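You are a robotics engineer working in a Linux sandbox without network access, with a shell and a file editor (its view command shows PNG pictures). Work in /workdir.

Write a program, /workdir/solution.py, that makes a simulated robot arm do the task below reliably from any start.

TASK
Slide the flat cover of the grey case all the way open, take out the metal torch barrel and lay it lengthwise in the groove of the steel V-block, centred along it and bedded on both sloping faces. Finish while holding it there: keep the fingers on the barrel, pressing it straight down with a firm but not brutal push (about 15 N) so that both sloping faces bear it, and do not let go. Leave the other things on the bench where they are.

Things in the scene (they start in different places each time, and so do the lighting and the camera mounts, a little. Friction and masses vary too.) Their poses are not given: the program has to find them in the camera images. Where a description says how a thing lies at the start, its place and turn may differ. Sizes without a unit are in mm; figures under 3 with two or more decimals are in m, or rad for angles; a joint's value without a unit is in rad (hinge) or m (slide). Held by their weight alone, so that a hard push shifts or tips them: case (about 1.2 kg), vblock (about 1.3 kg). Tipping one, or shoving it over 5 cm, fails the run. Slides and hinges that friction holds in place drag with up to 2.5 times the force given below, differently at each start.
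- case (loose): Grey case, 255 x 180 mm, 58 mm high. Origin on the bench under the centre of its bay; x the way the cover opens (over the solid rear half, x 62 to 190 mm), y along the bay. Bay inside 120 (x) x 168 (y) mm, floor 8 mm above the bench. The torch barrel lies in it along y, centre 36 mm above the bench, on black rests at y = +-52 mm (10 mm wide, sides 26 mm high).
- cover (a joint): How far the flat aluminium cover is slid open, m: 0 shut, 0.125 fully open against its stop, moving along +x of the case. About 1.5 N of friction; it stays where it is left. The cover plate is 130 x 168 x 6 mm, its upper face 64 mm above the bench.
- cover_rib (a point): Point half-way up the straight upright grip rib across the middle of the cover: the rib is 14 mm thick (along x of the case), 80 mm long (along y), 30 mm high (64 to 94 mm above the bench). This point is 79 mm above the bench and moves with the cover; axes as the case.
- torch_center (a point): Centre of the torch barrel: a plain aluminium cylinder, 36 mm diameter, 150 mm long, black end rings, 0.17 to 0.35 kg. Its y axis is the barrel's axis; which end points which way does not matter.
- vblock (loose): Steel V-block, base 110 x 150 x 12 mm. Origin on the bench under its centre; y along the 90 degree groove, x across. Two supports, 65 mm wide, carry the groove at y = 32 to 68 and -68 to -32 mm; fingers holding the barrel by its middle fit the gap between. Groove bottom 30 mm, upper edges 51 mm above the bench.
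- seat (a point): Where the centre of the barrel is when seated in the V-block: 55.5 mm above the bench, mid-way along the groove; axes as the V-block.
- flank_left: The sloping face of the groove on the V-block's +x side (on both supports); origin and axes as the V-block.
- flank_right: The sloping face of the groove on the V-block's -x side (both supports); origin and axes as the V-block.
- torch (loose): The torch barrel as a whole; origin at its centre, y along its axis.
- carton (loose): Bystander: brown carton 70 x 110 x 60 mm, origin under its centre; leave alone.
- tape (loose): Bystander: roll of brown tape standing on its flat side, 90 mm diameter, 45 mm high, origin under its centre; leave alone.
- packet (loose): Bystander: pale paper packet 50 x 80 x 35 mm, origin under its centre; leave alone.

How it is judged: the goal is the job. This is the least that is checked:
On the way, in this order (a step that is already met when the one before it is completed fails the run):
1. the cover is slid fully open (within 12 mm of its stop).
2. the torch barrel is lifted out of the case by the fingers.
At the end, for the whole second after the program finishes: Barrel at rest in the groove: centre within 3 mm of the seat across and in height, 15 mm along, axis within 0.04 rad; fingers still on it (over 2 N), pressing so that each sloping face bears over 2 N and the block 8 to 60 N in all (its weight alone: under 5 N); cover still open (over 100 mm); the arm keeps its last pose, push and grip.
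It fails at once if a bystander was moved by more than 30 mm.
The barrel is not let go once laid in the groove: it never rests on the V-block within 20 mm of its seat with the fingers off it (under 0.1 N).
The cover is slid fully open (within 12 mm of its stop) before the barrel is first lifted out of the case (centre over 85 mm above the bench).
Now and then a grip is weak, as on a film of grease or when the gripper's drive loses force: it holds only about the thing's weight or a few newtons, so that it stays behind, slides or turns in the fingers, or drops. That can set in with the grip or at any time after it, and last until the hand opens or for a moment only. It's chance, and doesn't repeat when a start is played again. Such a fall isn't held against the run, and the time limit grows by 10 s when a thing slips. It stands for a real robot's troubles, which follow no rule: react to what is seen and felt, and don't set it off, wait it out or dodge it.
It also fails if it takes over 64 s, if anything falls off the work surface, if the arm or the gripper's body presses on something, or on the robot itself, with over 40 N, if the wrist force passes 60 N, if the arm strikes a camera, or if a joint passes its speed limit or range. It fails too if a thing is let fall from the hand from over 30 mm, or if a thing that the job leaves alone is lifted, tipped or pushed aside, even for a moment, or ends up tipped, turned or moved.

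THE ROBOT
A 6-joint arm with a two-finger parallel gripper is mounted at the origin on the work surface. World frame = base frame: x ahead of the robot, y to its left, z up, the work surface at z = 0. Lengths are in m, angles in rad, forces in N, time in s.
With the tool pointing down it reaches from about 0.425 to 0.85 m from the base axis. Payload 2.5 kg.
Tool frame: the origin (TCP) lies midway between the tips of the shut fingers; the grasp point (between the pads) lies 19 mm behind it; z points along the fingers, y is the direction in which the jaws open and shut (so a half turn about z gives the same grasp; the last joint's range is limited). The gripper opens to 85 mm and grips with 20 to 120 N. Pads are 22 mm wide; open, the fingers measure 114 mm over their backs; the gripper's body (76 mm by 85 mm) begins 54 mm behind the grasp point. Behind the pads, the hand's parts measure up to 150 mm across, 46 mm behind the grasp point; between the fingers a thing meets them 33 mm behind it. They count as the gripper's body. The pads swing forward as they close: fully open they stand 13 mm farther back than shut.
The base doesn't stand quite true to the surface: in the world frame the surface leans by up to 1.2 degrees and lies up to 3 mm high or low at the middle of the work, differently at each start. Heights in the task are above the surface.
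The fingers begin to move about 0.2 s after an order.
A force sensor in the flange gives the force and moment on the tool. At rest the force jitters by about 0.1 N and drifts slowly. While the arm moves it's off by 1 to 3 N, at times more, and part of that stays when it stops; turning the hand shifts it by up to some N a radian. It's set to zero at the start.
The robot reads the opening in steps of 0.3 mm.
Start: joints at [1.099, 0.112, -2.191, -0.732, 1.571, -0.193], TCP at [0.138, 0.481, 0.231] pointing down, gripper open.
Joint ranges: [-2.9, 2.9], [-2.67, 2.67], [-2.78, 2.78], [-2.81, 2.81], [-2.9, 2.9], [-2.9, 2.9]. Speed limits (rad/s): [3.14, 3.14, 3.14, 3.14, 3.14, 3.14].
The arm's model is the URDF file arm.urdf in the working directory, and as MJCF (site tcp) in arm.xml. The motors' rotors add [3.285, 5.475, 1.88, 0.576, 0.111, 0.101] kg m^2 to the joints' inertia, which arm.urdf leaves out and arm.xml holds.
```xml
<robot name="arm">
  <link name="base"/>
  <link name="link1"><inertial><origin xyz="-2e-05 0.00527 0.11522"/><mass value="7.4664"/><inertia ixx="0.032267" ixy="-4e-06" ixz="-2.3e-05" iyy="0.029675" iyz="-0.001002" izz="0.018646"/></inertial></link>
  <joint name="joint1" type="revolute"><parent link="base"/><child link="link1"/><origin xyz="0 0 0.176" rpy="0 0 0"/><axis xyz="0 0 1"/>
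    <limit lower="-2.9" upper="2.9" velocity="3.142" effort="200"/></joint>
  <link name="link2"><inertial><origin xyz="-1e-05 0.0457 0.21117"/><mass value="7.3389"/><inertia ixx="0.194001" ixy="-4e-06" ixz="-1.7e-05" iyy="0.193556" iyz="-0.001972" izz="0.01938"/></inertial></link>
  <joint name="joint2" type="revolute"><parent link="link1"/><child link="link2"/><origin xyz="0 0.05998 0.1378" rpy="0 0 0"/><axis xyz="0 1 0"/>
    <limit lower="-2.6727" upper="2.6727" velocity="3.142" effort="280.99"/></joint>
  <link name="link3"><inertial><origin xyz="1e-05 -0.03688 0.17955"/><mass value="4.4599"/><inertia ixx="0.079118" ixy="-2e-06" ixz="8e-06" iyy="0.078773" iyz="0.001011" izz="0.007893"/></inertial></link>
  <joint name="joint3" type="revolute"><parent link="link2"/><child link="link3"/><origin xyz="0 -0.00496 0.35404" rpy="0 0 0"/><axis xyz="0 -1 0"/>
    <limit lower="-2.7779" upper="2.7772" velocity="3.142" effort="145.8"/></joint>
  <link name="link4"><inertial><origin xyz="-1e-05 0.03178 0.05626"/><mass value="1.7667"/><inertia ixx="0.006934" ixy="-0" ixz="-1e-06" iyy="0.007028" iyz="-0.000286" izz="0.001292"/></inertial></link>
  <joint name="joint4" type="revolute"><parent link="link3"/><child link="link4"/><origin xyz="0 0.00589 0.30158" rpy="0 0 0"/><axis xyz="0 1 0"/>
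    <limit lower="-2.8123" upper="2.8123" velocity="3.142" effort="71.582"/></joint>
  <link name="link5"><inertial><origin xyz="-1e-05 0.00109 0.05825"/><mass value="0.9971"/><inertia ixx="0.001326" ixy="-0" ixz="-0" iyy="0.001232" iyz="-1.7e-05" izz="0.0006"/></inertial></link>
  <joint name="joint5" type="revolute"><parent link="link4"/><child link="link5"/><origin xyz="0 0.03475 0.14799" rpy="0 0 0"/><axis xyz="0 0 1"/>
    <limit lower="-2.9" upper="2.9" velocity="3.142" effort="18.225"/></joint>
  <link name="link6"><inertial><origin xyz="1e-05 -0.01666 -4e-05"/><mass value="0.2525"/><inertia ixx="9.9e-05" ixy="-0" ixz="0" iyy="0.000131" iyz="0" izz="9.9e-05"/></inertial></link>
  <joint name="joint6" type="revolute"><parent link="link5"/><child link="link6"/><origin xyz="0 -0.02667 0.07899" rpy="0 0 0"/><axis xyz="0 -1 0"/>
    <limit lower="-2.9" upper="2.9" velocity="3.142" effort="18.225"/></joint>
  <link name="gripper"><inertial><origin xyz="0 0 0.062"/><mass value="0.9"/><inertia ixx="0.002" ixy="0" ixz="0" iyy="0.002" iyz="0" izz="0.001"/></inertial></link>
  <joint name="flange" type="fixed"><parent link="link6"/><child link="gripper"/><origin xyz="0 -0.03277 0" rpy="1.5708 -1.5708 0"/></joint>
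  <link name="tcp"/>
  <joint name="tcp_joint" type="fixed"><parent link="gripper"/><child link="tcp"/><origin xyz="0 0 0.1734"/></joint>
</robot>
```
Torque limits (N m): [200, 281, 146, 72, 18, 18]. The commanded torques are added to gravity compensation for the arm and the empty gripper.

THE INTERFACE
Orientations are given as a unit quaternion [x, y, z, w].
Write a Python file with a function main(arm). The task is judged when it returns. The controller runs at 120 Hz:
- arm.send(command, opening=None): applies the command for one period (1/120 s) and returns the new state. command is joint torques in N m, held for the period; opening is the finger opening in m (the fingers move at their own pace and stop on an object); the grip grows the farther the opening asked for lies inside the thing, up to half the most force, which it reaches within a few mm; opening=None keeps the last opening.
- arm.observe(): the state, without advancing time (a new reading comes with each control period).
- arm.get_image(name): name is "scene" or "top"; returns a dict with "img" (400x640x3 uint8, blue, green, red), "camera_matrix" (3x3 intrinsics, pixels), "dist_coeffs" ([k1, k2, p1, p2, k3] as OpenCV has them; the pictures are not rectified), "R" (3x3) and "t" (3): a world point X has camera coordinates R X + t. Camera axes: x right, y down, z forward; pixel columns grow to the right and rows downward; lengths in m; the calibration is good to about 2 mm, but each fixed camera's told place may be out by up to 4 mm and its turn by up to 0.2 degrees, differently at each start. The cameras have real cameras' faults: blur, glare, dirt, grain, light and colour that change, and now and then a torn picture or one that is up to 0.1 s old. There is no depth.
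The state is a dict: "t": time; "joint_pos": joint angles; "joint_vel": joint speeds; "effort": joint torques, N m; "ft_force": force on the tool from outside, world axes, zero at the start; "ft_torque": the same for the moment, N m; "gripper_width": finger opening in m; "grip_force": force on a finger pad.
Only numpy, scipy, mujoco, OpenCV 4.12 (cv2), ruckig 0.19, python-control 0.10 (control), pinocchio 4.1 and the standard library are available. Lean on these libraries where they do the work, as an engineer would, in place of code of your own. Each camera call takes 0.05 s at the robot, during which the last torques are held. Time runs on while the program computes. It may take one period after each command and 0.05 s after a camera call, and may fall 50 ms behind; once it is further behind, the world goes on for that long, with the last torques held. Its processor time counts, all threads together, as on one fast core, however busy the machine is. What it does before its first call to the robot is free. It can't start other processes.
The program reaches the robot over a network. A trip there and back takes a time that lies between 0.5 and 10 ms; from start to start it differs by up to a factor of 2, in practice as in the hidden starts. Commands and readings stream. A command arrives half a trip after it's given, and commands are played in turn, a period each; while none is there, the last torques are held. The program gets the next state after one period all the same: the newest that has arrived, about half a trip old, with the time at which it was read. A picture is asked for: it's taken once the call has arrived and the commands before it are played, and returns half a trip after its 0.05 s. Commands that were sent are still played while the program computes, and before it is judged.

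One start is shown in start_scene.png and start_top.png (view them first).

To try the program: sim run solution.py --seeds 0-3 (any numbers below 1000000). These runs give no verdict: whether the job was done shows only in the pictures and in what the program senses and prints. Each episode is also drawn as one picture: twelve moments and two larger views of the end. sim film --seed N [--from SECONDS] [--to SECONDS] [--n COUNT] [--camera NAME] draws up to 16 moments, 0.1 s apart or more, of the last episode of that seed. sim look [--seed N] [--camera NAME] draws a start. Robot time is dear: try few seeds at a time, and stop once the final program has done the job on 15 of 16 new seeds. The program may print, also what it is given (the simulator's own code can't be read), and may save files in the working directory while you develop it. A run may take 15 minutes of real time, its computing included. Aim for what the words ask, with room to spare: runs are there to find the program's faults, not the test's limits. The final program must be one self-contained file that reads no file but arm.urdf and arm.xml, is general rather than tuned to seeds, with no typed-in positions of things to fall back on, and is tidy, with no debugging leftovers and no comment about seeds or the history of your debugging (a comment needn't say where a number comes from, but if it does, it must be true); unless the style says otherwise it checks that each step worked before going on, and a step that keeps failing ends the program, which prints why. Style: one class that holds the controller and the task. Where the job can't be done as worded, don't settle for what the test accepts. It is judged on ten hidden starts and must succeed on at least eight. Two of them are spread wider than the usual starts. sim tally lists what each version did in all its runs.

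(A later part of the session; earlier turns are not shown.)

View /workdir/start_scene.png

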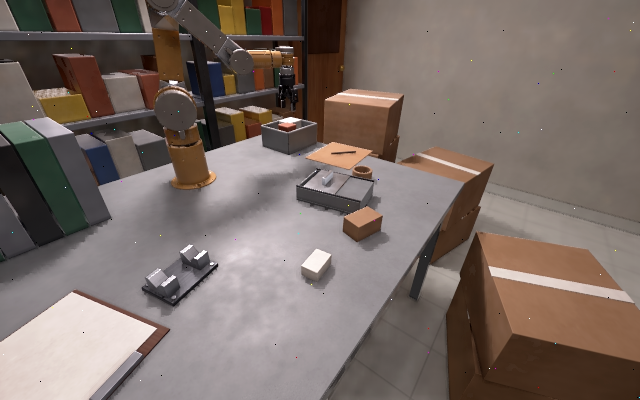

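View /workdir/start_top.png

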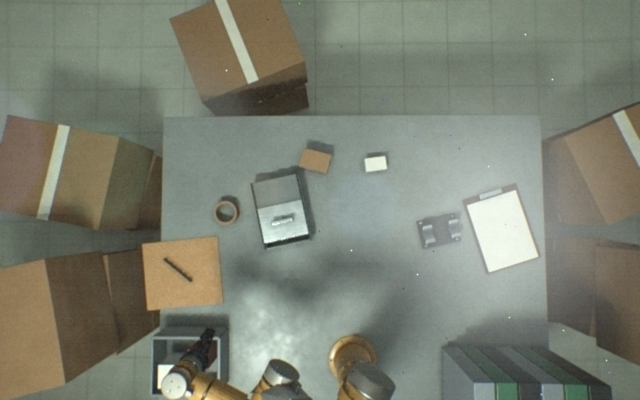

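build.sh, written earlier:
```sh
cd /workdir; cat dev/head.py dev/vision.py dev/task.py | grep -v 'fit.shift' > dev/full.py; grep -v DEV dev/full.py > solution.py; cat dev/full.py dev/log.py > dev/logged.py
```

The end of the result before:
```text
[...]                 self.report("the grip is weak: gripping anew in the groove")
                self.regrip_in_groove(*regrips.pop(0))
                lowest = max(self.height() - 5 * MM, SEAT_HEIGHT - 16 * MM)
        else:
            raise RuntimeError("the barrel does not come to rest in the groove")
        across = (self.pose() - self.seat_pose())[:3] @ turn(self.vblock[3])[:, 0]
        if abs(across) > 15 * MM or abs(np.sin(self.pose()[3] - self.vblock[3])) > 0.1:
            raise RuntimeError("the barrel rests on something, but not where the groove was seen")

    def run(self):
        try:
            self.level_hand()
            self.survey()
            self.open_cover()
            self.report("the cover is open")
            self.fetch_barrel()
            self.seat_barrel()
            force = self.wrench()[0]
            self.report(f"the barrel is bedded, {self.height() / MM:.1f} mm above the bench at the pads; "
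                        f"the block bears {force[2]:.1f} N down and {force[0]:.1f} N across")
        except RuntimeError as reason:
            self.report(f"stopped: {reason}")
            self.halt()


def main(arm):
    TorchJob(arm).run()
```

```bash
cd /workdir; python - <<'E'
import sys; sys.path.insert(0,'dev'); from ed import Ed
e=Ed('dev/vision.py')
e.rep("share = 1 - np.mean(abs(error)) / (np.mean(abs(seen)) + 0.05)","share = np.mean(abs(seen) - abs(error)) / (np.mean(abs(seen)) + 0.1)")
e=Ed('dev/head.py'); e.rep("GOOD_FIT = 0.3 ","GOOD_FIT = 0.2 ")
E
cat > dev/t10.py <<'E'
exec(open('dev/lib.py').read())
from multiprocessing import Pool
def one(f):
    V=load(f); c,_=find_case(V); b,_=find_vblock(V); out=[]
    for cam in (0,1):
        for name,pt in (('case',c[:3]+turn(c[3])[:,0]*.06),('vb',b[:3]),('clip',np.array([.49,-.58,0]))):
            W=[dict(v) for v in V]; u,v=project(W[cam],pt); yy,xx=np.mgrid[:400,:640]
            W[cam]['grey']=np.minimum(W[cam]['grey']+330*np.exp(-((xx-u)**2+(yy-v)**2)/2/60**2),255).astype(np.float32)
            c2,s1=find_case(W); b2,s2=find_vblock(W)
            ec=np.linalg.norm((c2-c)[:2])*1e3; eb=np.linalg.norm((b2-b)[:2])*1e3
            out.append((f[5:11],cam,name,ec,abs(np.sin((c2-c)[3]/2)*2),abs(c2-c)[4]*1e3,s1,eb,abs(np.sin((b2-b)[3])),s2))
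    return out
with Pool(4) as p: R=sum(p.map(one,sorted(glob.glob('data/cap*'))[4:]),[])
for r in R:
    if r[3]>7 or r[4]>.03 or r[5]>6 or r[7]>7 or r[8]>.03 or min(r[6],r[9])<.2: print(r[:3],np.array(r[3:]))
print(len(R))
E
python dev/t10.py
```

```text
('cap004', 0, 'case') [1053.024    1.139    6.309    0.187    0.005    0.001    0.579]
('cap004', 0, 'vb') [  0.059   0.      0.012   0.555 466.444   0.199   0.229]
('cap004', 1, 'case') [232.159   1.921  30.181   0.273   0.017   0.002   0.582]
('cap004', 1, 'vb') [  0.066   0.      0.06    0.576 490.863   0.196   0.247]
('cap005', 0, 'case') [777.937   1.963  69.567   0.454   0.342   0.003   0.596]
('cap005', 0, 'vb') [  3.299   0.      5.156   0.52  448.431   0.973   0.162]
('cap005', 1, 'case') [777.911   1.963  69.562   0.455   0.104   0.      0.584]
('cap005', 1, 'vb') [  0.304   0.      0.344   0.54  334.566   0.65    0.175]
('cap006', 0, 'case') [732.016   1.998  64.117   0.403   0.232   0.002   0.588]
('cap006', 0, 'vb') [729.697   1.999  74.887   0.437 369.582   0.369   0.185]
('cap006', 1, 'case') [732.011   1.998  64.295   0.402   0.178   0.001   0.525]
('cap006', 1, 'vb') [  1.027   0.      1.86    0.466 714.949   0.545   0.232]
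('cap007', 0, 'case') [419.067   0.651  57.106   0.234   0.138   0.002   0.613]
('cap007', 0, 'vb') [  0.01    0.      0.136   0.533 389.157   0.639   0.268]
('cap007', 1, 'case') [394.074   1.892  43.434   0.316   0.068   0.      0.612]
('cap007', 1, 'vb') [  0.494   0.002   0.254   0.495 455.677   0.634   0.318]
('cap008', 0, 'case') [759.928   1.967  61.934   0.368   0.052   0.      0.581]
('cap008', 0, 'vb') [  0.188   0.      0.473   0.538 494.753   0.993   0.171]
('cap008', 1, 'case') [759.953   1.967  61.569   0.366   0.29    0.001   0.589]
('cap008', 1, 'vb') [  0.098   0.001   2.256   0.542 494.394   0.994   0.169]
('cap009', 0, 'case') [686.293   1.816  30.981   0.272   0.077   0.002   0.427]
('cap009', 0, 'vb') [  1.198   0.007   0.863   0.604 656.651   0.229   0.242]
('cap009', 1, 'case') [686.312   1.816  30.949   0.271   0.1     0.002   0.509]
('cap009', 1, 'vb') [  1.69    0.002   2.029   0.505 656.468   0.234   0.242]
('cap010', 0, 'case') [409.952   1.992  40.261   0.274   0.837   0.      0.552]
('cap010', 0, 'vb') [  1.246   0.002   5.612   0.417 422.726   0.252   0.187]
('cap010', 0, 'clip') [2.084 0.002 6.98  0.339 0.012 0.    0.58 ]
('cap010', 1, 'case') [382.777   1.993  35.981   0.262   0.095   0.      0.585]
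('cap010', 1, 'vb') [  0.479   0.      1.031   0.457 540.958   0.97    0.147]
('cap011', 0, 'case') [423.496   0.165  55.028   0.112   9.74    0.001   0.417]
('cap011', 0, 'vb') [  1.575   0.      2.293   0.52  586.134   0.962   0.219]
('cap011', 0, 'clip') [  0.068   0.      0.117   0.533 585.947   0.963   0.22 ]
('cap011', 1, 'vb') [  0.194   0.      0.181   0.533 571.755   0.967   0.183]
('cap012', 0, 'case') [434.605   1.977  33.525   0.244   0.364   0.003   0.558]
('cap012', 0, 'vb') [  0.62    0.003   0.266   0.562 363.946   0.39    0.334]
('cap012', 1, 'case') [356.696   1.192  42.336   0.238   0.18    0.      0.616]
('cap012', 1, 'vb') [  0.352   0.      0.503   0.577 366.088   0.388   0.321]
('cap013', 0, 'case') [462.812   0.438  13.115   0.301   0.028   0.      0.641]
('cap013', 0, 'vb') [  0.099   0.      0.01    0.531 436.614   0.866   0.309]
('cap013', 1, 'case') [463.295   0.435  18.497   0.268   0.073   0.001   0.624]
('cap013', 1, 'vb') [  0.627   0.002   0.185   0.469 447.132   0.489   0.223]
('cap014', 0, 'case') [454.1     1.978  32.951   0.276   0.778   0.01    0.385]
('cap014', 0, 'vb') [454.057   1.978  29.87    0.274 419.175   0.496   0.216]
('cap014', 1, 'case') [454.029   1.977  38.474   0.27  294.422   0.417   0.254]
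('cap014', 1, 'vb') [  5.028   0.002   1.725   0.451 363.792   0.898   0.189]
('cap015', 0, 'case') [732.451   1.921  28.148   0.284   0.033   0.      0.624]
('cap015', 0, 'vb') [  0.138   0.001   0.135   0.602 543.39    0.992   0.147]
('cap015', 1, 'case') [732.447   1.921  28.141   0.284   0.009   0.      0.622]
('cap015', 1, 'vb') [  0.052   0.001   0.04    0.611 489.984   0.995   0.217]
('cap016', 0, 'case') [409.139   1.985  35.094   0.512   0.23    0.003   0.535]
('cap016', 0, 'vb') [  0.536   0.003   2.067   0.525 373.195   0.283   0.261]
('cap016', 1, 'case') [390.817   1.986  32.802   0.303   0.124   0.      0.59 ]
('cap016', 1, 'vb') [  1.055   0.      0.87    0.552 339.939   0.321   0.168]
('cap017', 0, 'case') [961.932   0.083   3.562   0.192   0.203   0.001   0.59 ]
('cap017', 0, 'vb') [  0.082   0.      0.097   0.602 599.9     0.064   0.216]
('cap017', 1, 'case') [328.067   1.98   69.888   0.403   0.027   0.001   0.592]
('cap017', 1, 'vb') [  0.217   0.      0.096   0.586 599.766   0.062   0.213]
('cap018', 0, 'case') [455.337   0.817  41.253   0.357   0.026   0.      0.621]
('cap018', 0, 'vb') [  0.31    0.001   0.496   0.606 552.278   0.339   0.175]
('cap018', 1, 'case') [453.95    0.816  40.221   0.448   0.094   0.      0.62 ]
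('cap018', 1, 'vb') [  0.267   0.      0.527   0.601 608.786   0.531   0.143]
('cap019', 0, 'case') [841.745   1.997  66.511   0.159   0.009   0.      0.602]
('cap019', 0, 'vb') [  0.825   0.002   1.147   0.501 447.743   0.112   0.206]
('cap019', 1, 'case') [841.79    1.997  67.541   0.156   0.033   0.      0.605]
('cap019', 1, 'vb') [  1.119   0.      1.58    0.537 442.951   0.024   0.202]
96
```

```bash
cd /workdir; cp dev/vision.py dev/vision_old.py; python - <<'E'
import sys; sys.path.insert(0,'dev'); from ed import Ed
e=Ed('dev/vision.py')
e.between('''    return {"grey"''',"def project",'''    grey = cv2.remap(grey, *maps, cv2.INTER_CUBIC, borderMode=cv2.BORDER_REPLICATE)
    washed_out = cv2.erode((grey > 248).astype(np.float32), np.ones((5, 5)))
    return {"grey": grey, "glare": washed_out, "P": k @ np.column_stack([rot, shift]), "eye": -rot.T @ shift}


''')
e.between("    flat = cv2.warpPerspective","def search",'''    flat, glare = (cv2.warpPerspective(view[name], view["P"] @ plane, (size, size),
                                       flags=cv2.INTER_LINEAR | cv2.WARP_INVERSE_MAP,
                                       borderMode=cv2.BORDER_REPLICATE) for name in ("grey", "glare"))
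    flat = cv2.GaussianBlur(flat, (0, 0), 0.7)
    gx, gy = (cv2.Sobel(flat, cv2.CV_32F, 1 - i, i, scale=1 / 8) ** 2 for i in (0, 1))
    along_x = (gy - gx) / (gx + gy + 2.0 ** 2)
    maybe = 0.62 * glare    # glare may hide an edge
    return (cv2.dilate(maybe + along_x, np.ones((3, 1))), cv2.dilate(maybe - along_x, np.ones((1, 3))))


''')
e.rep("The best few (x, y, yaw) within reach","The best few (score, x, y, yaw) in reach")
e.rep("best.append(top[1:])","best.append((top[0] / (len(views) * len(edges)), *top[1:]))")
e.rep("        return np.zeros((n, n)), np.zeros(n), 0.0","        return np.zeros((n, n)), np.zeros(n), 0.0, 0.0")
e.rep('''    if steps is None:
        return None, None, share
''','''    clear = 1 - view["glare"][low[1]:high[1], low[0]:high[0]][mask].mean()
    if steps is None:
        return None, None, share, clear
''')
e.rep("weighted @ error, share","weighted @ error, share, clear")
e.rep("    Returns the normal equations for (p, image shift) and the share of the contrast explained.","    Returns the normal equations for (p, image shift), the share of the contrast explained,\n    and the share of the shape that is clear of glare.")
e.rep("h, g, share = compare","h, g, *share = compare")
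e.rep("    return x[:n], np.mean(shares)","    explained, clear = np.transpose(shares)\n    return x[:n], explained @ clear / max(clear.sum(), 1.0)")
e.between("def best_fit","def likeness",'''def best_fit(views, shape, guesses, spread):
    """Rough fits from all (outline score, guess), and a fine one from the best of them."""
    rough = [(score, *fit(views, shape, guess, spread, (2.5, 2, 1.5, 1.2))) for score, guess in guesses]
    best_fit.rough = [(round(r[0], 2), round(r[2], 2)) for r in rough]  # DEV
    return fit(views, shape, max(rough, key=lambda r: 2 * r[0] + r[2])[1], spread)


''')
e.rep("for x, y, yaw in search(views, CASE_EDGES, 2)","for score, x, y, yaw in search(views, CASE_EDGES, 3)")
e.rep('''                guesses.append(max((np.r_[origin, way, ajar * MM, 0] for ajar in openings),
                                   key=lambda g: likeness(views, case_shape, g)))''','''                options = [np.r_[origin, way, ajar * MM, 0] for ajar in openings]
                guesses.append((score, max(options, key=lambda g: likeness(views, case_shape, g))))''')
e.rep("[np.array([x, y, 0.0, yaw]) for x, y, yaw in search(views, VBLOCK_EDGES, 3)]","[(score, np.array([x, y, 0.0, yaw])) for score, x, y, yaw in search(views, VBLOCK_EDGES, 4)]")
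e.rep("for x, y, yaw in search(views, edges","for _, x, y, yaw in search(views, edges")
E
python dev/t10.py; python dev/tv.py | cut -c1-150
```

```text
('cap004', 0, 'case') [1053.024    1.139    6.309    0.187    0.005    0.001    0.579]
('cap004', 0, 'vb') [  0.059   0.      0.012   0.555 466.444   0.199   0.229]
('cap004', 1, 'case') [232.159   1.921  30.181   0.273   0.017   0.002   0.582]
('cap004', 1, 'vb') [  0.066   0.      0.06    0.576 490.863   0.196   0.247]
('cap005', 0, 'case') [777.937   1.963  69.567   0.456   0.342   0.003   0.596]
('cap005', 0, 'vb') [  3.299   0.      5.156   0.52  448.431   0.973   0.162]
('cap005', 1, 'case') [777.911   1.963  69.562   0.457   0.104   0.      0.584]
('cap005', 1, 'vb') [  0.304   0.      0.344   0.54  334.566   0.65    0.175]
('cap006', 0, 'case') [732.016   1.998  64.117   0.404   0.232   0.002   0.588]
('cap006', 0, 'vb') [128.677   2.     47.629   0.355 714.945   0.541   0.233]
('cap006', 1, 'case') [732.011   1.998  64.295   0.403   0.178   0.001   0.525]
('cap006', 1, 'vb') [  1.027   0.      1.86    0.466 714.949   0.545   0.232]
('cap007', 0, 'case') [419.067   0.651  57.106   0.234   0.138   0.002   0.613]
('cap007', 0, 'vb') [  0.01    0.      0.136   0.533 419.948   0.797   0.22 ]
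('cap007', 1, 'case') [394.074   1.892  43.434   0.316   0.068   0.      0.612]
('cap007', 1, 'vb') [  0.494   0.002   0.254   0.495 427.071   0.769   0.166]
('cap008', 0, 'case') [759.928   1.967  61.934   0.43    0.052   0.      0.581]
('cap008', 0, 'vb') [  0.188   0.      0.473   0.538 421.62    0.894   0.195]
('cap008', 1, 'case') [759.953   1.967  61.569   0.428   0.29    0.001   0.589]
('cap008', 1, 'vb') [  0.098   0.001   2.256   0.542 421.57    0.894   0.2  ]
('cap009', 0, 'case') [686.293   1.816  30.981   0.272   0.077   0.002   0.427]
('cap009', 0, 'vb') [  1.198   0.007   0.863   0.606 656.651   0.229   0.242]
('cap009', 1, 'case') [686.312   1.816  30.949   0.271   0.1     0.002   0.509]
('cap009', 1, 'vb') [  1.69    0.002   2.029   0.511 457.128   0.082   0.136]
('cap010', 0, 'case') [396.093   1.993  37.044   0.275   0.837   0.      0.552]
('cap010', 0, 'vb') [  1.246   0.002   5.612   0.416 783.199   0.123   0.195]
('cap010', 0, 'clip') [2.084 0.002 6.98  0.351 0.012 0.    0.58 ]
('cap010', 1, 'case') [382.869   1.993  35.857   0.185   0.095   0.      0.585]
('cap010', 1, 'vb') [  0.479   0.      1.031   0.439 453.28    0.961   0.213]
('cap011', 0, 'case') [883.826   1.964  30.473   0.323   9.747   0.002   0.418]
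('cap011', 0, 'vb') [  1.635   0.      2.385   0.521 283.6     0.8     0.122]
('cap011', 0, 'clip') [  0.068   0.      0.117   0.533 283.6     0.8     0.122]
('cap011', 1, 'case') [889.224   0.388  15.751   0.278   0.019   0.      0.493]
('cap011', 1, 'vb') [  0.063   0.      0.068   0.534 270.21    0.829   0.165]
('cap012', 0, 'case') [434.939   1.978  33.621   0.3     0.364   0.003   0.558]
('cap012', 0, 'vb') [  0.62    0.003   0.266   0.564 697.941   0.63    0.221]
('cap012', 1, 'case') [433.215   1.977  34.599   0.311   0.18    0.      0.616]
('cap012', 1, 'vb') [  0.352   0.      0.503   0.573 697.982   0.63    0.223]
('cap013', 0, 'case') [462.812   0.438  13.115   0.301   0.028   0.      0.641]
('cap013', 0, 'vb') [  0.099   0.      0.01    0.531 436.614   0.866   0.309]
('cap013', 1, 'case') [463.295   0.435  18.497   0.269   0.073   0.001   0.624]
('cap013', 1, 'vb') [  0.627   0.002   0.185   0.469 447.132   0.489   0.223]
('cap014', 0, 'case') [457.486   1.977  48.125   0.276   0.778   0.01    0.385]
('cap014', 0, 'vb') [457.464   1.977  48.138   0.276 385.915   0.54    0.192]
('cap014', 1, 'case') [457.359   1.977  48.122   0.275 294.422   0.417   0.254]
('cap014', 1, 'vb') [  5.028   0.002   1.725   0.451 363.792   0.898   0.189]
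('cap015', 0, 'case') [732.451   1.921  28.148   0.284   0.033   0.      0.624]
('cap015', 0, 'vb') [  0.138   0.001   0.135   0.602 543.39    0.992   0.147]
('cap015', 1, 'case') [732.447   1.921  28.141   0.284   0.009   0.      0.622]
('cap015', 1, 'vb') [  0.052   0.001   0.04    0.611 489.984   0.995   0.217]
('cap016', 0, 'case') [409.139   1.985  35.094   0.512   0.23    0.003   0.535]
('cap016', 0, 'vb') [  0.536   0.003   2.067   0.527 356.998   0.271   0.08 ]
('cap016', 1, 'case') [390.817   1.986  32.802   0.303   0.124   0.      0.59 ]
('cap016', 1, 'vb') [  1.055   0.      0.87    0.537 345.437   0.956   0.094]
('cap017', 0, 'case') [331.626   1.979  68.397   0.236   0.203   0.001   0.59 ]
('cap017', 0, 'vb') [  0.082   0.      0.097   0.602 564.267   0.074   0.137]
('cap017', 1, 'case') [331.383   1.979  64.902   0.223   0.027   0.001   0.592]
('cap017', 1, 'vb') [  0.217   0.      0.096   0.583 570.176   0.076   0.08 ]
('cap018', 0, 'case') [455.337   0.817  41.253   0.357   0.026   0.      0.621]
('cap018', 0, 'vb') [  0.31    0.001   0.496   0.602 485.618   0.643   0.136]
('cap018', 1, 'case') [453.95    0.816  40.221   0.448   0.094   0.      0.62 ]
('cap018', 1, 'vb') [  0.267   0.      0.527   0.593 608.786   0.531   0.145]
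('cap019', 0, 'case') [844.33    1.997  54.269   0.276   0.009   0.      0.602]
('cap019', 0, 'vb') [  0.825   0.002   1.147   0.5   447.743   0.112   0.206]
('cap019', 1, 'case') [844.285   1.997  54.071   0.277   0.033   0.      0.605]
('cap019', 1, 'vb') [  1.119   0.      1.58    0.534 442.951   0.024   0.202]
96
cap000 1.14 0.71 [493. 255.  -1. -27.  23.   0.] 0.5256455245780749 [-0.2 -0.1 -0.2  0.1] [ 450. -181.   -2. -446.] 0.6040893111525518 [-0.2  0.1 -0. 
cap001 1.29 0.69 [ 562. -191.   -5.   23.    0.    0.] 0.5893289649160416 [-0.6  0.2 -0.1  0.6] [489. 316.  -2. -90.] 0.5490615309513109 [-0.2  0.2  0
cap002 1.24 0.66 [ 494. -223.   -5. -289.    4.    0.] 0.5410730383492579 [0.1 0.5 0.4 0.5] [ 483.  281.   -3. -342.] 0.6258235421131962 [-0.1  0.2  0
cap003 1.13 0.72 [ 444.   95.    3. -262.   28.    0.] 0.5489521716762565 [ 0.  -0.7 -0.5 -0.9] [ 486. -213.    1.  229.] 0.576100860457297 [-0.7 -0.9
cap004 1.43 0.73 [ 491. -328.   -5. -267.   29.    0.] 0.5767365356495014 [-0.5  0.2 -0.1  0.4] [ 463.  160.   -2. -461.] 0.5796052182216368 [-0.2  0.
cap005 1.19 0.77 [414. 204.   1. -85.  17.   0.] 0.5578198615362594 [-0.1 -0.6 -0.6 -0.7] [ 569. -194.    1. -328.] 0.596629372393754 [-0.5 -0.7 -0.7 
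cap006 1.28 0.76 [423. 153.   0. 225.   3.   0.] 0.5273285561528807 [ 0.2  0.1  0.2 -0.2] [ 476. -183.    1. -168.] 0.5931720804604811 [ 0.3  0.   0.2
cap007 1.65 1.07 [ 463. -161.    0. -367.   12.    0.] 0.5660015639250432 [ 0.2 -0.1  0.  -0.3] [401. 208.   2. 323.] 0.6132381018821467 [ 0.2 -0.2 -0
cap008 1.8 1.04 [388. 173.  -3. -66.  14.   0.] 0.5446326437335742 [-0.   0.4  0.3  0.6] [ 385. -249.   -3. -126.] 0.5885083245094745 [0.6 0.8 0.8 0.4
cap009 1.61 1.02 [ 538.  120.    0. -564.   29.    0.] 0.6019591781736207 [ 0.5  0.4  0.6 -0.2] [ 554. -209.    0.  340.] 0.5803271346648209 [ 0.4  0.
cap010 1.75 0.96 [ 377. -197.    0.  126.   16.    0.] 0.4805173255361244 [ 0.1 -0.2 -0.1 -0.3] [480. 257.   2. 416.] 0.5812595177690656 [-0.3 -0.7 -0
cap011 1.52 1.04 [341. 285.  -2. -83.  17.   0.] 0.5341644430731877 [-0.2 -0.1 -0.2  0.2] [ 541. -237.   -3. -367.] 0.4897435727288548 [-0.4  0.1 -0.1
cap012 1.62 0.98 [ 387. -170.   -3.    4.   25.    0.] 0.6368783301865982 [-0.3  0.1 -0.1  0.4] [ 518.  176.   -2. -387.] 0.5953165622531009 [-0.2  0.
cap013 1.65 1.0 [ 587. -167.   -2.  740.   15.    0.] 0.5333269390804157 [-0.4 -0.2 -0.2  0.1] [541. 297.   0. 218.] 0.6409837606170736 [ 0.2  0.1  0.
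cap014 1.71 0.94 [ 458. -121.   -1.   -2.   29.    0.] 0.5798191490364291 [-0.8 -0.8 -1.  -0.2] [ 498.  130.   -1. -497.] 0.5485848649601794 [-0.6 -0.
cap015 1.54 0.95 [ 547.  175.   -4. -268.   26.    0.] 0.613043452680307 [-0.6 -0.1 -0.4  0.8] [ 367. -297.   -4. -152.] 0.6231755476612368 [-0.7  0. 
cap016 1.64 1.04 [ 366. -203.   -2.   59.   23.    0.] 0.5977597254642921 [1.2 0.8 1.2 0.1] [539. 114.   0. 356.] 0.5790034421030219 [ 0.7  0.8  1.  -
cap017 1.88 1.04 [ 497. -241.   -3.   17.    4.    0.] 0.6186388152362149 [-0.4 -0.1 -0.2  0.2] [435. 316.  -1.  83.] 0.5913722076805317 [0.1 0.3 0.4 
cap018 1.89 1.0 [ 498. -159.    0. -536.   28.    0.] 0.613603456474973 [-0.6 -0.8 -0.8 -0.4] [384. 318.   1.  40.] 0.6210341141981774 [-0.3 -0.7 -0.9
cap019 1.72 1.04 [441. 280.  -4. 186.   3.   0.] 0.5471662085851375 [-0.   0.5  0.4  0.7] [ 383. -174.   -5.  114.] 0.6020559924177584 [-0.6  0.2 -0.1
```

```bash
cd /workdir; python - <<'E'
import sys; sys.path.insert(0,'dev'); from ed import Ed
e=Ed('dev/t10.py')
e.rep("            c2,s1=find_case(W); b2,s2=find_vblock(W)\n","            W[cam]['glare']=cv2.erode((W[cam]['grey']>248).astype(np.float32),np.ones((5,5)))\n            c2,s1=find_case(W); r1=best_fit.rough; b2,s2=find_vblock(W); r2=best_fit.rough\n")
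e.rep("abs(np.sin((b2-b)[3])),s2))","abs(np.sin((b2-b)[3])),s2,np.array(r1 if ec>7 else r2).T.tolist()))")
e.rep("np.array(r[3:]))","np.array(r[3:-1]),r[-1])")
E
python dev/t10.py
```

```text
('cap005', 0, 'case') [ 7.314  0.007 12.721  0.487  0.342  0.003  0.596] [[0.67, 0.67, 0.6, 0.6, 0.59, 0.59], [0.56, 0.4, 0.26, 0.17, 0.36, 0.46]]
('cap006', 0, 'case') [ 1.36   0.007 12.858  0.387  0.232  0.002  0.587] [[0.67, 0.58, 0.57, 0.56], [0.65, 0.34, 0.37, 0.46]]
('cap006', 0, 'vb') [128.677   2.     47.629   0.354   2.297   0.002   0.539] [[0.76, 0.76, 0.63, 0.63, 0.61, 0.61], [0.41, 0.41, 0.27, 0.44, 0.23, 0.29]]
('cap008', 0, 'case') [759.928   1.967  61.934   0.43    0.052   0.      0.581] [[0.79, 0.79, 0.65, 0.65, 0.61, 0.61], [0.3, 0.3, 0.47, 0.44, 0.17, 0.24]]
('cap008', 0, 'vb') [0.188 0.    0.473 0.538 7.246 0.    0.54 ] [[0.77, 0.72, 0.7, 0.66], [0.01, -0.0, 0.71, 0.04]]
('cap008', 0, 'clip') [  0.024   0.      0.249   0.546 504.145   0.999   0.007] [[0.75, 0.74, 0.74, 0.72], [0.0, -0.01, -0.0, -0.01]]
('cap010', 0, 'case') [2.365 0.002 7.902 0.416 0.972 0.001 0.555] [[0.68, 0.59, 0.59, 0.58], [0.64, 0.19, 0.32, 0.19]]
('cap010', 0, 'vb') [1.246 0.002 5.612 0.415 9.83  0.002 0.562] [[0.65, 0.63, 0.6, 0.6], [0.48, 0.7, 0.62, 0.31]]
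('cap010', 0, 'clip') [2.063 0.002 7.069 0.375 0.012 0.    0.58 ] [[0.7, 0.57, 0.57, 0.56], [0.66, 0.3, 0.37, 0.11]]
('cap011', 0, 'case') [4.962 0.012 3.723 0.417 9.733 0.    0.425] [[0.69, 0.59, 0.59, 0.55], [0.53, 0.19, 0.21, 0.36]]
('cap015', 0, 'case') [11.228  0.001 16.654  0.525  0.033  0.     0.624] [[0.65, 0.65, 0.61, 0.61, 0.58, 0.58], [0.6, 0.53, 0.18, 0.31, 0.27, 0.24]]
('cap015', 0, 'vb') [0.138 0.001 0.135 0.601 7.434 0.    0.563] [[0.7, 0.62, 0.54, 0.53], [0.73, 0.23, 0.12, 0.24]]
('cap016', 0, 'case') [8.875 0.    8.343 0.486 0.23  0.003 0.534] [[0.67, 0.67, 0.61, 0.61, 0.61, 0.61], [0.6, 0.56, 0.22, 0.31, 0.26, 0.57]]
('cap017', 1, 'case') [129.387   2.     48.317   0.477   0.027   0.001   0.592] [[0.77, 0.77, 0.7, 0.7, 0.68, 0.68], [0.51, 0.54, 0.23, 0.37, 0.24, 0.24]]
('cap017', 1, 'clip') [  0.114   0.      0.011   0.618 844.902   0.978   0.05 ] [[0.73, 0.71, 0.7, 0.69], [0.04, 0.04, 0.03, 0.01]]
('cap018', 0, 'vb') [0.31  0.001 0.496 0.6   9.936 0.008 0.579] [[0.62, 0.56, 0.55, 0.54], [0.75, 0.11, 0.63, 0.27]]
('cap019', 0, 'case') [14.13   0.005  1.397  0.449  0.009  0.     0.602] [[0.67, 0.67, 0.64, 0.64, 0.58, 0.58], [0.17, 0.19, 0.54, 0.4, 0.29, 0.31]]
('cap019', 0, 'vb') [ 0.825  0.002  1.147  0.497 10.843  0.005  0.475] [[0.66, 0.59, 0.58, 0.57], [0.58, 0.15, 0.17, 0.34]]
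96
```

```bash
cd /workdir; python - <<'E'
import sys; sys.path.insert(0,'dev'); from ed import Ed
e=Ed('dev/vision.py')
e.rep("def edge_evidence(view, rot, corner, cell, size, height):","def edge_evidence(view, rot, corner, cell, size, height, allowance):")
e.rep("    maybe = 0.62 * glare    # glare may hide an edge\n","    maybe = allowance * glare\n")
e.rep("size, h * MM)","size, h * MM, allowance)")
e.rep("def search(views, edges, count, apart=0.04):","def search(views, edges, count, apart=0.04, allowance=0.0):")
e.rep("def render(",'''def candidates(views, edges):
    """The best places for an outline as seen, and those where glare may be hiding some of it."""
    seen = search(views, edges, 2)
    hidden = search(views, edges, 3, allowance=0.62)
    return seen + [c for c in hidden if all(np.hypot(c[1] - s[1], c[2] - s[2]) > 0.01 for s in seen)]


def render(''')
e.between("def best_fit","def likeness",'''def best_fit(views, shape, guesses, spread):
    """Rough fits from all (outline score, guess), then the better of two fine fits."""
    def merit(entry):
        return entry[0] + entry[2]

    rough = [(score, *fit(views, shape, guess, spread, (2.5, 2, 1.5, 1.2))) for score, guess in guesses]
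    fine = [(score, *fit(views, shape, p, spread)) for score, p, _ in sorted(rough, key=merit)[-2:]]
    best_fit.rough = [(round(r[0], 2), round(r[2], 2)) for r in fine]  # DEV
    return max(fine, key=merit)[1:]


''')
e.rep("search(views, CASE_EDGES, 3)","candidates(views, CASE_EDGES)")
e.rep("search(views, VBLOCK_EDGES, 4)","candidates(views, VBLOCK_EDGES)")
e=Ed('dev/tv.py'); e.rep("s1=fit.shift; t1","s1=fit.shift; r1=best_fit.rough; t1"); e.rep("c*1000//1,sc,s1.round(1),b*1000//1,sb,s2.round(1))","c*1000//1,np.array(r1).ravel(),b*1000//1,np.array(best_fit.rough).ravel())")
E
python dev/t10.py; python dev/tv.py | cut -c1-170
```

```text
('cap005', 0, 'case') [ 7.314  0.007 12.721  0.487  0.342  0.003  0.596] [[0.67, 0.67], [0.34, 0.49]]
('cap006', 0, 'case') [ 1.36   0.007 12.858  0.387  0.232  0.002  0.587] [[0.57, 0.67], [0.29, 0.59]]
('cap006', 0, 'vb') [ 1.458  0.006 39.686  0.361  2.297  0.002  0.539] [[0.64, 0.65], [0.1, 0.54]]
('cap007', 0, 'vb') [0.01  0.    0.136 0.531 8.555 0.014 0.6  ] [[0.55, 0.6], [0.6, 0.5]]
('cap008', 0, 'case') [10.208  0.001  2.895  0.468  0.052  0.     0.581] [[0.65, 0.65], [0.38, 0.47]]
('cap008', 0, 'vb') [0.188 0.    0.473 0.538 7.246 0.    0.54 ] [[0.5, 0.7], [0.25, 0.54]]
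('cap010', 0, 'case') [2.365 0.002 7.902 0.416 0.837 0.    0.552] [[0.59, 0.68], [0.22, 0.55]]
('cap010', 0, 'vb') [1.246 0.002 5.612 0.415 9.83  0.002 0.562] [[0.6, 0.63], [0.33, 0.56]]
('cap010', 0, 'clip') [2.063 0.002 7.069 0.375 0.012 0.    0.58 ] [[0.57, 0.7], [0.17, 0.58]]
('cap011', 0, 'case') [4.962 0.012 3.723 0.417 9.74  0.001 0.426] [[0.59, 0.47], [0.1, 0.43]]
('cap011', 1, 'case') [141.218   2.     22.503   0.492   0.059   0.      0.493] [[0.46, 0.66], [0.66, 0.49]]
('cap015', 0, 'case') [11.228  0.001 16.654  0.525  0.033  0.     0.624] [[0.65, 0.65], [0.49, 0.53]]
('cap015', 0, 'vb') [0.138 0.001 0.135 0.601 7.434 0.    0.563] [[0.62, 0.7], [0.09, 0.56]]
('cap016', 0, 'case') [8.875 0.    8.343 0.486 0.23  0.003 0.534] [[0.67, 0.67], [0.46, 0.49]]
('cap017', 0, 'vb') [  0.082   0.      0.097   0.601 570.535   0.051   0.059] [[0.67, 0.51], [0.06, 0.22]]
('cap017', 1, 'case') [129.387   2.     48.317   0.477   0.027   0.001   0.592] [[0.77, 0.77], [0.45, 0.48]]
('cap018', 0, 'vb') [0.31  0.001 0.496 0.6   9.936 0.008 0.579] [[0.55, 0.62], [0.44, 0.58]]
('cap019', 0, 'case') [14.13   0.005  1.397  0.449  0.009  0.     0.602] [[0.64, 0.64], [0.34, 0.45]]
('cap019', 0, 'vb') [ 0.825  0.002  1.147  0.497 10.843  0.005  0.475] [[0.57, 0.66], [0.21, 0.48]]
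96
cap000 2.31 1.72 [493. 255.  -1. -27.  23.   0.] [0.75 0.42 0.75 0.53] [ 450. -181.   -2. -446.] [0.5  0.21 0.76 0.6 ]
cap001 2.48 1.69 [ 562. -191.   -5.   23.    0.    0.] [0.81 0.42 0.81 0.59] [489. 316.  -2. -90.] [0.57 0.22 0.69 0.55]
cap002 2.34 1.67 [ 494. -223.   -5. -289.    4.    0.] [0.8  0.46 0.8  0.54] [ 483.  281.   -3. -342.] [0.56 0.21 0.72 0.63]
cap003 2.32 1.69 [ 444.   95.    3. -262.   28.    0.] [0.8  0.27 0.8  0.55] [ 486. -213.    1.  229.] [0.52 0.26 0.71 0.58]
cap004 2.56 1.64 [ 491. -328.   -5. -267.   29.    0.] [0.83 0.28 0.83 0.58] [ 463.  160.   -2. -461.] [0.57 0.28 0.76 0.58]
cap005 2.2 1.72 [414. 204.   1. -85.  17.   0.] [0.78 0.31 0.78 0.56] [ 569. -194.    1. -328.] [0.51 0.18 0.77 0.6 ]
cap006 2.33 1.79 [423. 153.   0. 225.   3.   0.] [0.79 0.42 0.79 0.53] [ 476. -183.    1. -168.] [0.51 0.18 0.67 0.59]
cap007 2.48 1.72 [ 463. -161.    0. -367.   12.    0.] [0.77 0.46 0.77 0.57] [401. 208.   2. 323.] [0.49 0.28 0.7  0.61]
cap008 2.44 1.63 [388. 173.  -3. -66.  14.   0.] [0.79 0.4  0.79 0.54] [ 385. -249.   -3. -126.] [0.58 0.2  0.72 0.59]
cap009 2.35 1.7 [ 538.  120.    0. -564.   29.    0.] [0.82 0.29 0.82 0.6 ] [ 554. -209.    0.  340.] [0.56 0.14 0.68 0.58]
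cap010 2.47 1.71 [ 377. -197.    0.  126.   16.    0.] [0.8  0.37 0.8  0.48] [480. 257.   2. 416.] [0.57 0.17 0.7  0.58]
cap011 2.25 1.72 [341. 285.  -2. -83.  17.   0.] [0.78 0.35 0.78 0.53] [ 541. -237.   -3. -367.] [0.55 0.24 0.66 0.49]
cap012 2.45 1.78 [ 387. -170.   -3.    4.   25.    0.] [0.81 0.31 0.81 0.64] [ 518.  176.   -2. -387.] [0.54 0.23 0.77 0.6 ]
cap013 2.51 1.7 [ 587. -167.   -2.  740.   15.    0.] [0.77 0.36 0.77 0.53] [541. 297.   0. 218.] [0.55 0.2  0.7  0.64]
cap014 2.47 1.69 [ 458. -121.   -1.   -2.   29.    0.] [0.78 0.21 0.78 0.58] [ 498.  130.   -1. -497.] [0.53 0.23 0.74 0.55]
cap015 2.42 1.79 [ 547.  175.   -4. -268.   26.    0.] [0.76 0.4  0.76 0.61] [ 367. -297.   -4. -152.] [0.48 0.22 0.78 0.62]
cap016 2.32 1.71 [ 366. -203.   -2.   59.   23.    0.] [0.8  0.39 0.8  0.6 ] [539. 114.   0. 356.] [0.5  0.17 0.73 0.58]
cap017 2.76 1.72 [ 497. -241.   -3.   17.    4.    0.] [0.82 0.47 0.82 0.62] [435. 316.  -1.  83.] [0.62 0.08 0.66 0.59]
cap018 2.56 1.76 [ 498. -159.    0. -536.   28.    0.] [0.84 0.27 0.84 0.61] [384. 318.   1.  40.] [0.53 0.2  0.67 0.62]
cap019 2.28 1.74 [441. 280.  -4. 186.   3.   0.] [0.76 0.47 0.76 0.55] [ 383. -174.   -5.  114.] [0.56 0.2  0.71 0.6 ]
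```

```bash
cd /workdir; python - <<'E'
import sys; sys.path.insert(0,'dev'); from ed import Ed
e=Ed('dev/vision.py')
e.between("def find_case","def find_vblock",'''def grey_at(view, points):
    return map_coordinates(view["grey"], project(view, points).T[::-1], order=1, mode="nearest")


def cover_contrast(view, p):
    """From -1 to 1: how much brighter the case's front half looks than its rear half."""
    front, rear = (np.array([[x, y * MM, COVER_TOP] for y in range(-70, 71, 10)]) @ turn(p[3]).T + p[:3]
                   for x in (CASE_MIDDLE - 55 * MM, CASE_MIDDLE + 55 * MM))
    return np.tanh(np.median(grey_at(view, front) - grey_at(view, rear)) / 10)


def find_case(views, floor=0.0, before=None):
    """The case's parameters, and how well they fit.

    At first sight the cover is nearly shut, and from above (the first view) it is the brighter
    half. Once the case has been seen before, its way round and the floor are known.
    """
    openings = range(4, 56, 12) if before is None else range(5, 126, 15)
    guesses = []
    for score, x, y, yaw in candidates(views, CASE_EDGES):
        for way in (yaw, yaw + np.pi):
            if before is None or np.cos(way - before[3]) > 0:
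                origin = np.array([x, y, floor]) - turn(way)[:, 0] * CASE_MIDDLE
                guess = max((np.r_[origin, way, ajar * MM, 0] for ajar in openings),
                            key=lambda g: likeness(views, case_shape, g))
                bonus = 0.06 * cover_contrast(views[0], guess) if before is None else 0.0
                guesses.append((score + bonus, guess))
    if not guesses:
        return None, 0.0
    spread = [0.02, 0.02, 0.003 if before is None else 0.001, 0.1, 0.02, 0.005]
    return best_fit(views, case_shape, guesses, spread)


''')
e.rep('''    if not guesses:
        return None, 0.0
''','')
e.rep("    return max(fine, key=merit)[1:]","    return max(fine, key=merit, default=(0.0, None, 0.0))[1:]")
e.rep('''    grey = map_coordinates(view["grey"], project(view, line).T[::-1], order=1, mode="nearest")''',"    grey = grey_at(view, line)")
e.rep('''    return {"grey": grey, "glare": washed_out, "P": k @ np.column_stack([rot, shift]), "eye": -rot.T @ shift}''','''    return {"grey": grey, "glare": washed_out,
            "P": k @ np.column_stack([rot, shift]), "eye": -rot.T @ shift}''')
e.rep('''"""The best few (score, x, y, yaw) in reach for an outline that looks alike after a half turn."""''','''"""The best few (score, x, y, yaw) in reach for an outline that looks alike after a half turn.

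    The allowance is the evidence granted to edges that fall in glare.
    """''')
e=Ed('dev/task.py')
e.between("    def open_cover","            # The pictures give",'''    def open_cover(self):
        moved = False
        for _ in range(3):
            gripped = self.grip_rib()
            stop = self.slide_cover() if gripped else None
            self.set_opening(self.RIB_OPENING)
            self.withdraw()
            moved = moved or gripped
            if not moved:
                self.report("the rib was not where it was seen")
                self.survey()
                continue
            self.review_case()
''')
e.rep('''        for i, self.opening in enumerate(orders):
''','''        for i, order in enumerate(orders):
            self.opening = order
''')
E
sh dev/build.sh; python dev/t10.py | cut -c1-80; python dev/tv.py | cut -c1-100; cat > dev/t11.py <<'E'
exec(open('dev/lib.py').read())
for k in range(2,14):
    D,VV=looks(k); c0,_=find_case(VV[0]); t=time.process_time(); c,s=find_case(VV[1],D['floor'],c0); print(k,c,round(s,2),round(time.process_time()-t,1))
    if k in (3,4,5,10):
        i={10:2}.get(k,3); v=D['vblock']; print('   ',find_barrel(VV[i],VV[1],D['floor'],np.r_[c[:2],D['floor']+.036,c[3],0],np.r_[v[:2],D['floor']+.0555,v[3],0]))
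E
python dev/t11.py
```

```text
('cap005', 0, 'case') [ 7.314  0.007 12.721  0.487  0.342  0.003  0.596] [[0.67,
('cap006', 0, 'case') [ 1.36   0.007 12.858  0.387  0.232  0.002  0.587] [[0.57,
('cap006', 0, 'vb') [ 1.458  0.006 39.686  0.361  2.297  0.002  0.539] [[0.64, 0
('cap007', 0, 'vb') [0.01  0.    0.136 0.531 8.555 0.014 0.6  ] [[0.55, 0.6], [0
('cap008', 0, 'case') [10.208  0.001  2.895  0.468  0.052  0.     0.581] [[0.65,
('cap008', 0, 'vb') [0.188 0.    0.473 0.538 7.246 0.    0.54 ] [[0.5, 0.7], [0.
('cap010', 0, 'case') [2.365 0.002 7.902 0.416 0.837 0.    0.552] [[0.59, 0.68],
('cap010', 0, 'vb') [1.246 0.002 5.612 0.415 9.83  0.002 0.562] [[0.6, 0.63], [0
('cap010', 0, 'clip') [2.063 0.002 7.069 0.375 0.012 0.    0.58 ] [[0.57, 0.7], 
('cap011', 0, 'case') [4.962 0.012 3.723 0.417 9.74  0.001 0.426] [[0.59, 0.47],
('cap015', 0, 'case') [11.228  0.001 16.654  0.525  0.033  0.     0.624] [[0.65,
('cap015', 0, 'vb') [0.138 0.001 0.135 0.601 7.434 0.    0.563] [[0.62, 0.7], [0
('cap016', 0, 'case') [8.875 0.    8.343 0.486 0.23  0.003 0.534] [[0.67, 0.67],
('cap017', 0, 'vb') [  0.082   0.      0.097   0.601 570.535   0.051   0.059] [[
('cap017', 1, 'case') [ 1.388  0.006 57.375  0.451  0.027  0.001  0.592] [[0.65,
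('cap018', 0, 'vb') [0.31  0.001 0.496 0.6   9.936 0.008 0.579] [[0.55, 0.62], [
('cap019', 0, 'case') [14.13   0.005  1.397  0.449  0.009  0.     0.602] [[0.64,
('cap019', 0, 'vb') [ 0.825  0.002  1.147  0.497 10.843  0.005  0.475] [[0.57, 0
96
cap000 2.2 1.65 [493. 255.  -1. -27.  23.   0.] [0.69 0.42 0.81 0.53] [ 450. -181.   -2. -446.] [0.5
cap001 2.42 1.78 [ 562. -191.   -5.   23.    0.    0.] [0.75 0.42 0.87 0.59] [489. 316.  -2. -90.] [
cap002 2.49 1.67 [ 494. -223.   -5. -289.    4.    0.] [0.74 0.46 0.86 0.54] [ 483.  281.   -3. -342
cap003 2.47 1.72 [ 444.   95.    3. -262.   28.    0.] [0.74 0.27 0.86 0.55] [ 486. -213.    1.  229
cap004 2.7 1.73 [ 491. -328.   -5. -267.   29.    0.] [0.77 0.28 0.89 0.58] [ 463.  160.   -2. -461.
cap005 2.31 1.79 [414. 204.   1. -85.  17.   0.] [0.72 0.31 0.84 0.56] [ 569. -194.    1. -328.] [0.
cap006 2.39 1.75 [423. 153.   0. 225.   3.   0.] [0.73 0.42 0.85 0.53] [ 476. -183.    1. -168.] [0.
cap007 2.29 1.76 [ 463. -161.    0. -367.   12.    0.] [0.71 0.46 0.83 0.57] [401. 208.   2. 323.] [
cap008 2.49 1.75 [388. 173.  -3. -66.  14.   0.] [0.74 0.4  0.85 0.54] [ 385. -249.   -3. -126.] [0.
cap009 2.43 1.78 [ 538.  120.    0. -564.   29.    0.] [0.76 0.29 0.88 0.6 ] [ 554. -209.    0.  340
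cap010 2.46 1.74 [ 377. -197.    0.  126.   16.    0.] [0.74 0.37 0.86 0.48] [480. 257.   2. 416.] [
cap011 1.95 1.79 [341. 285.  -2. -83.  17.   0.] [0.72 0.35 0.84 0.53] [ 541. -237.   -3. -367.] [0.
cap012 2.59 1.91 [ 387. -170.   -3.    4.   25.    0.] [0.75 0.31 0.87 0.64] [ 518.  176.   -2. -387
cap013 2.46 1.78 [ 587. -167.   -2.  740.   15.    0.] [0.71 0.36 0.83 0.53] [541. 297.   0. 218.] [
cap014 2.41 1.69 [ 458. -121.   -1.   -2.   29.    0.] [0.72 0.21 0.84 0.58] [ 498.  130.   -1. -497
cap015 2.34 1.79 [ 547.  175.   -4. -268.   26.    0.] [0.71 0.4  0.8  0.61] [ 367. -297.   -4. -152
cap016 2.58 1.75 [ 366. -203.   -2.   59.   23.    0.] [0.74 0.39 0.86 0.6 ] [539. 114.   0. 356.] [
cap017 2.73 1.78 [ 497. -241.   -3.   17.    4.    0.] [0.76 0.47 0.88 0.62] [435. 316.  -1.  83.] [
cap018 2.47 1.54 [ 498. -159.    0. -536.   28.    0.] [0.64 0.46 0.9  0.61] [384. 318.   1.  40.] [
cap019 2.05 1.78 [441. 280.  -4. 186.   3.   0.] [0.7  0.47 0.82 0.55] [ 383. -174.   -5.  114.] [0.
2 [ 0.494 -0.328 -0.003 -0.264  0.122 -0.002] 0.59 2.8
3 [ 0.492  0.257 -0.002 -0.024  0.13  -0.001] 0.58 2.5
    [ 0.455 -0.021  0.016 -1.219 -0.001]
4 [ 0.451  0.094  0.002 -0.267  0.118 -0.003] 0.61 2.4
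    [ 0.655 -0.217  0.02  -0.57  -0.005]
5 [ 0.562 -0.192 -0.001  0.028  0.123  0.001] 0.65 2.9
    [ 0.491  0.145  0.017 -1.177 -0.002]
6 [ 0.46  -0.159  0.    -0.361  0.126 -0.   ] 0.6 2.4
7 [ 0.382 -0.196 -0.     0.134  0.122 -0.002] 0.55 2.5
8 [0.427 0.153 0.002 0.226 0.121 0.003] 0.58 2.3
9 [ 0.396  0.173 -0.001 -0.078  0.116 -0.005] 0.58 2.4
10 [ 0.544  0.117  0.    -0.567  0.12  -0.001] 0.65 2.2
    [ 0.728 -0.21   0.018 -0.599 -0.002]
11 [ 0.342  0.286 -0.002 -0.091  0.12  -0.002] 0.57 2.3
12 [ 0.388 -0.17   0.002  0.009  0.127  0.   ] 0.66 2.0
13 [ 0.458 -0.12  -0.001 -0.     0.126  0.005] 0.6 2.5
```

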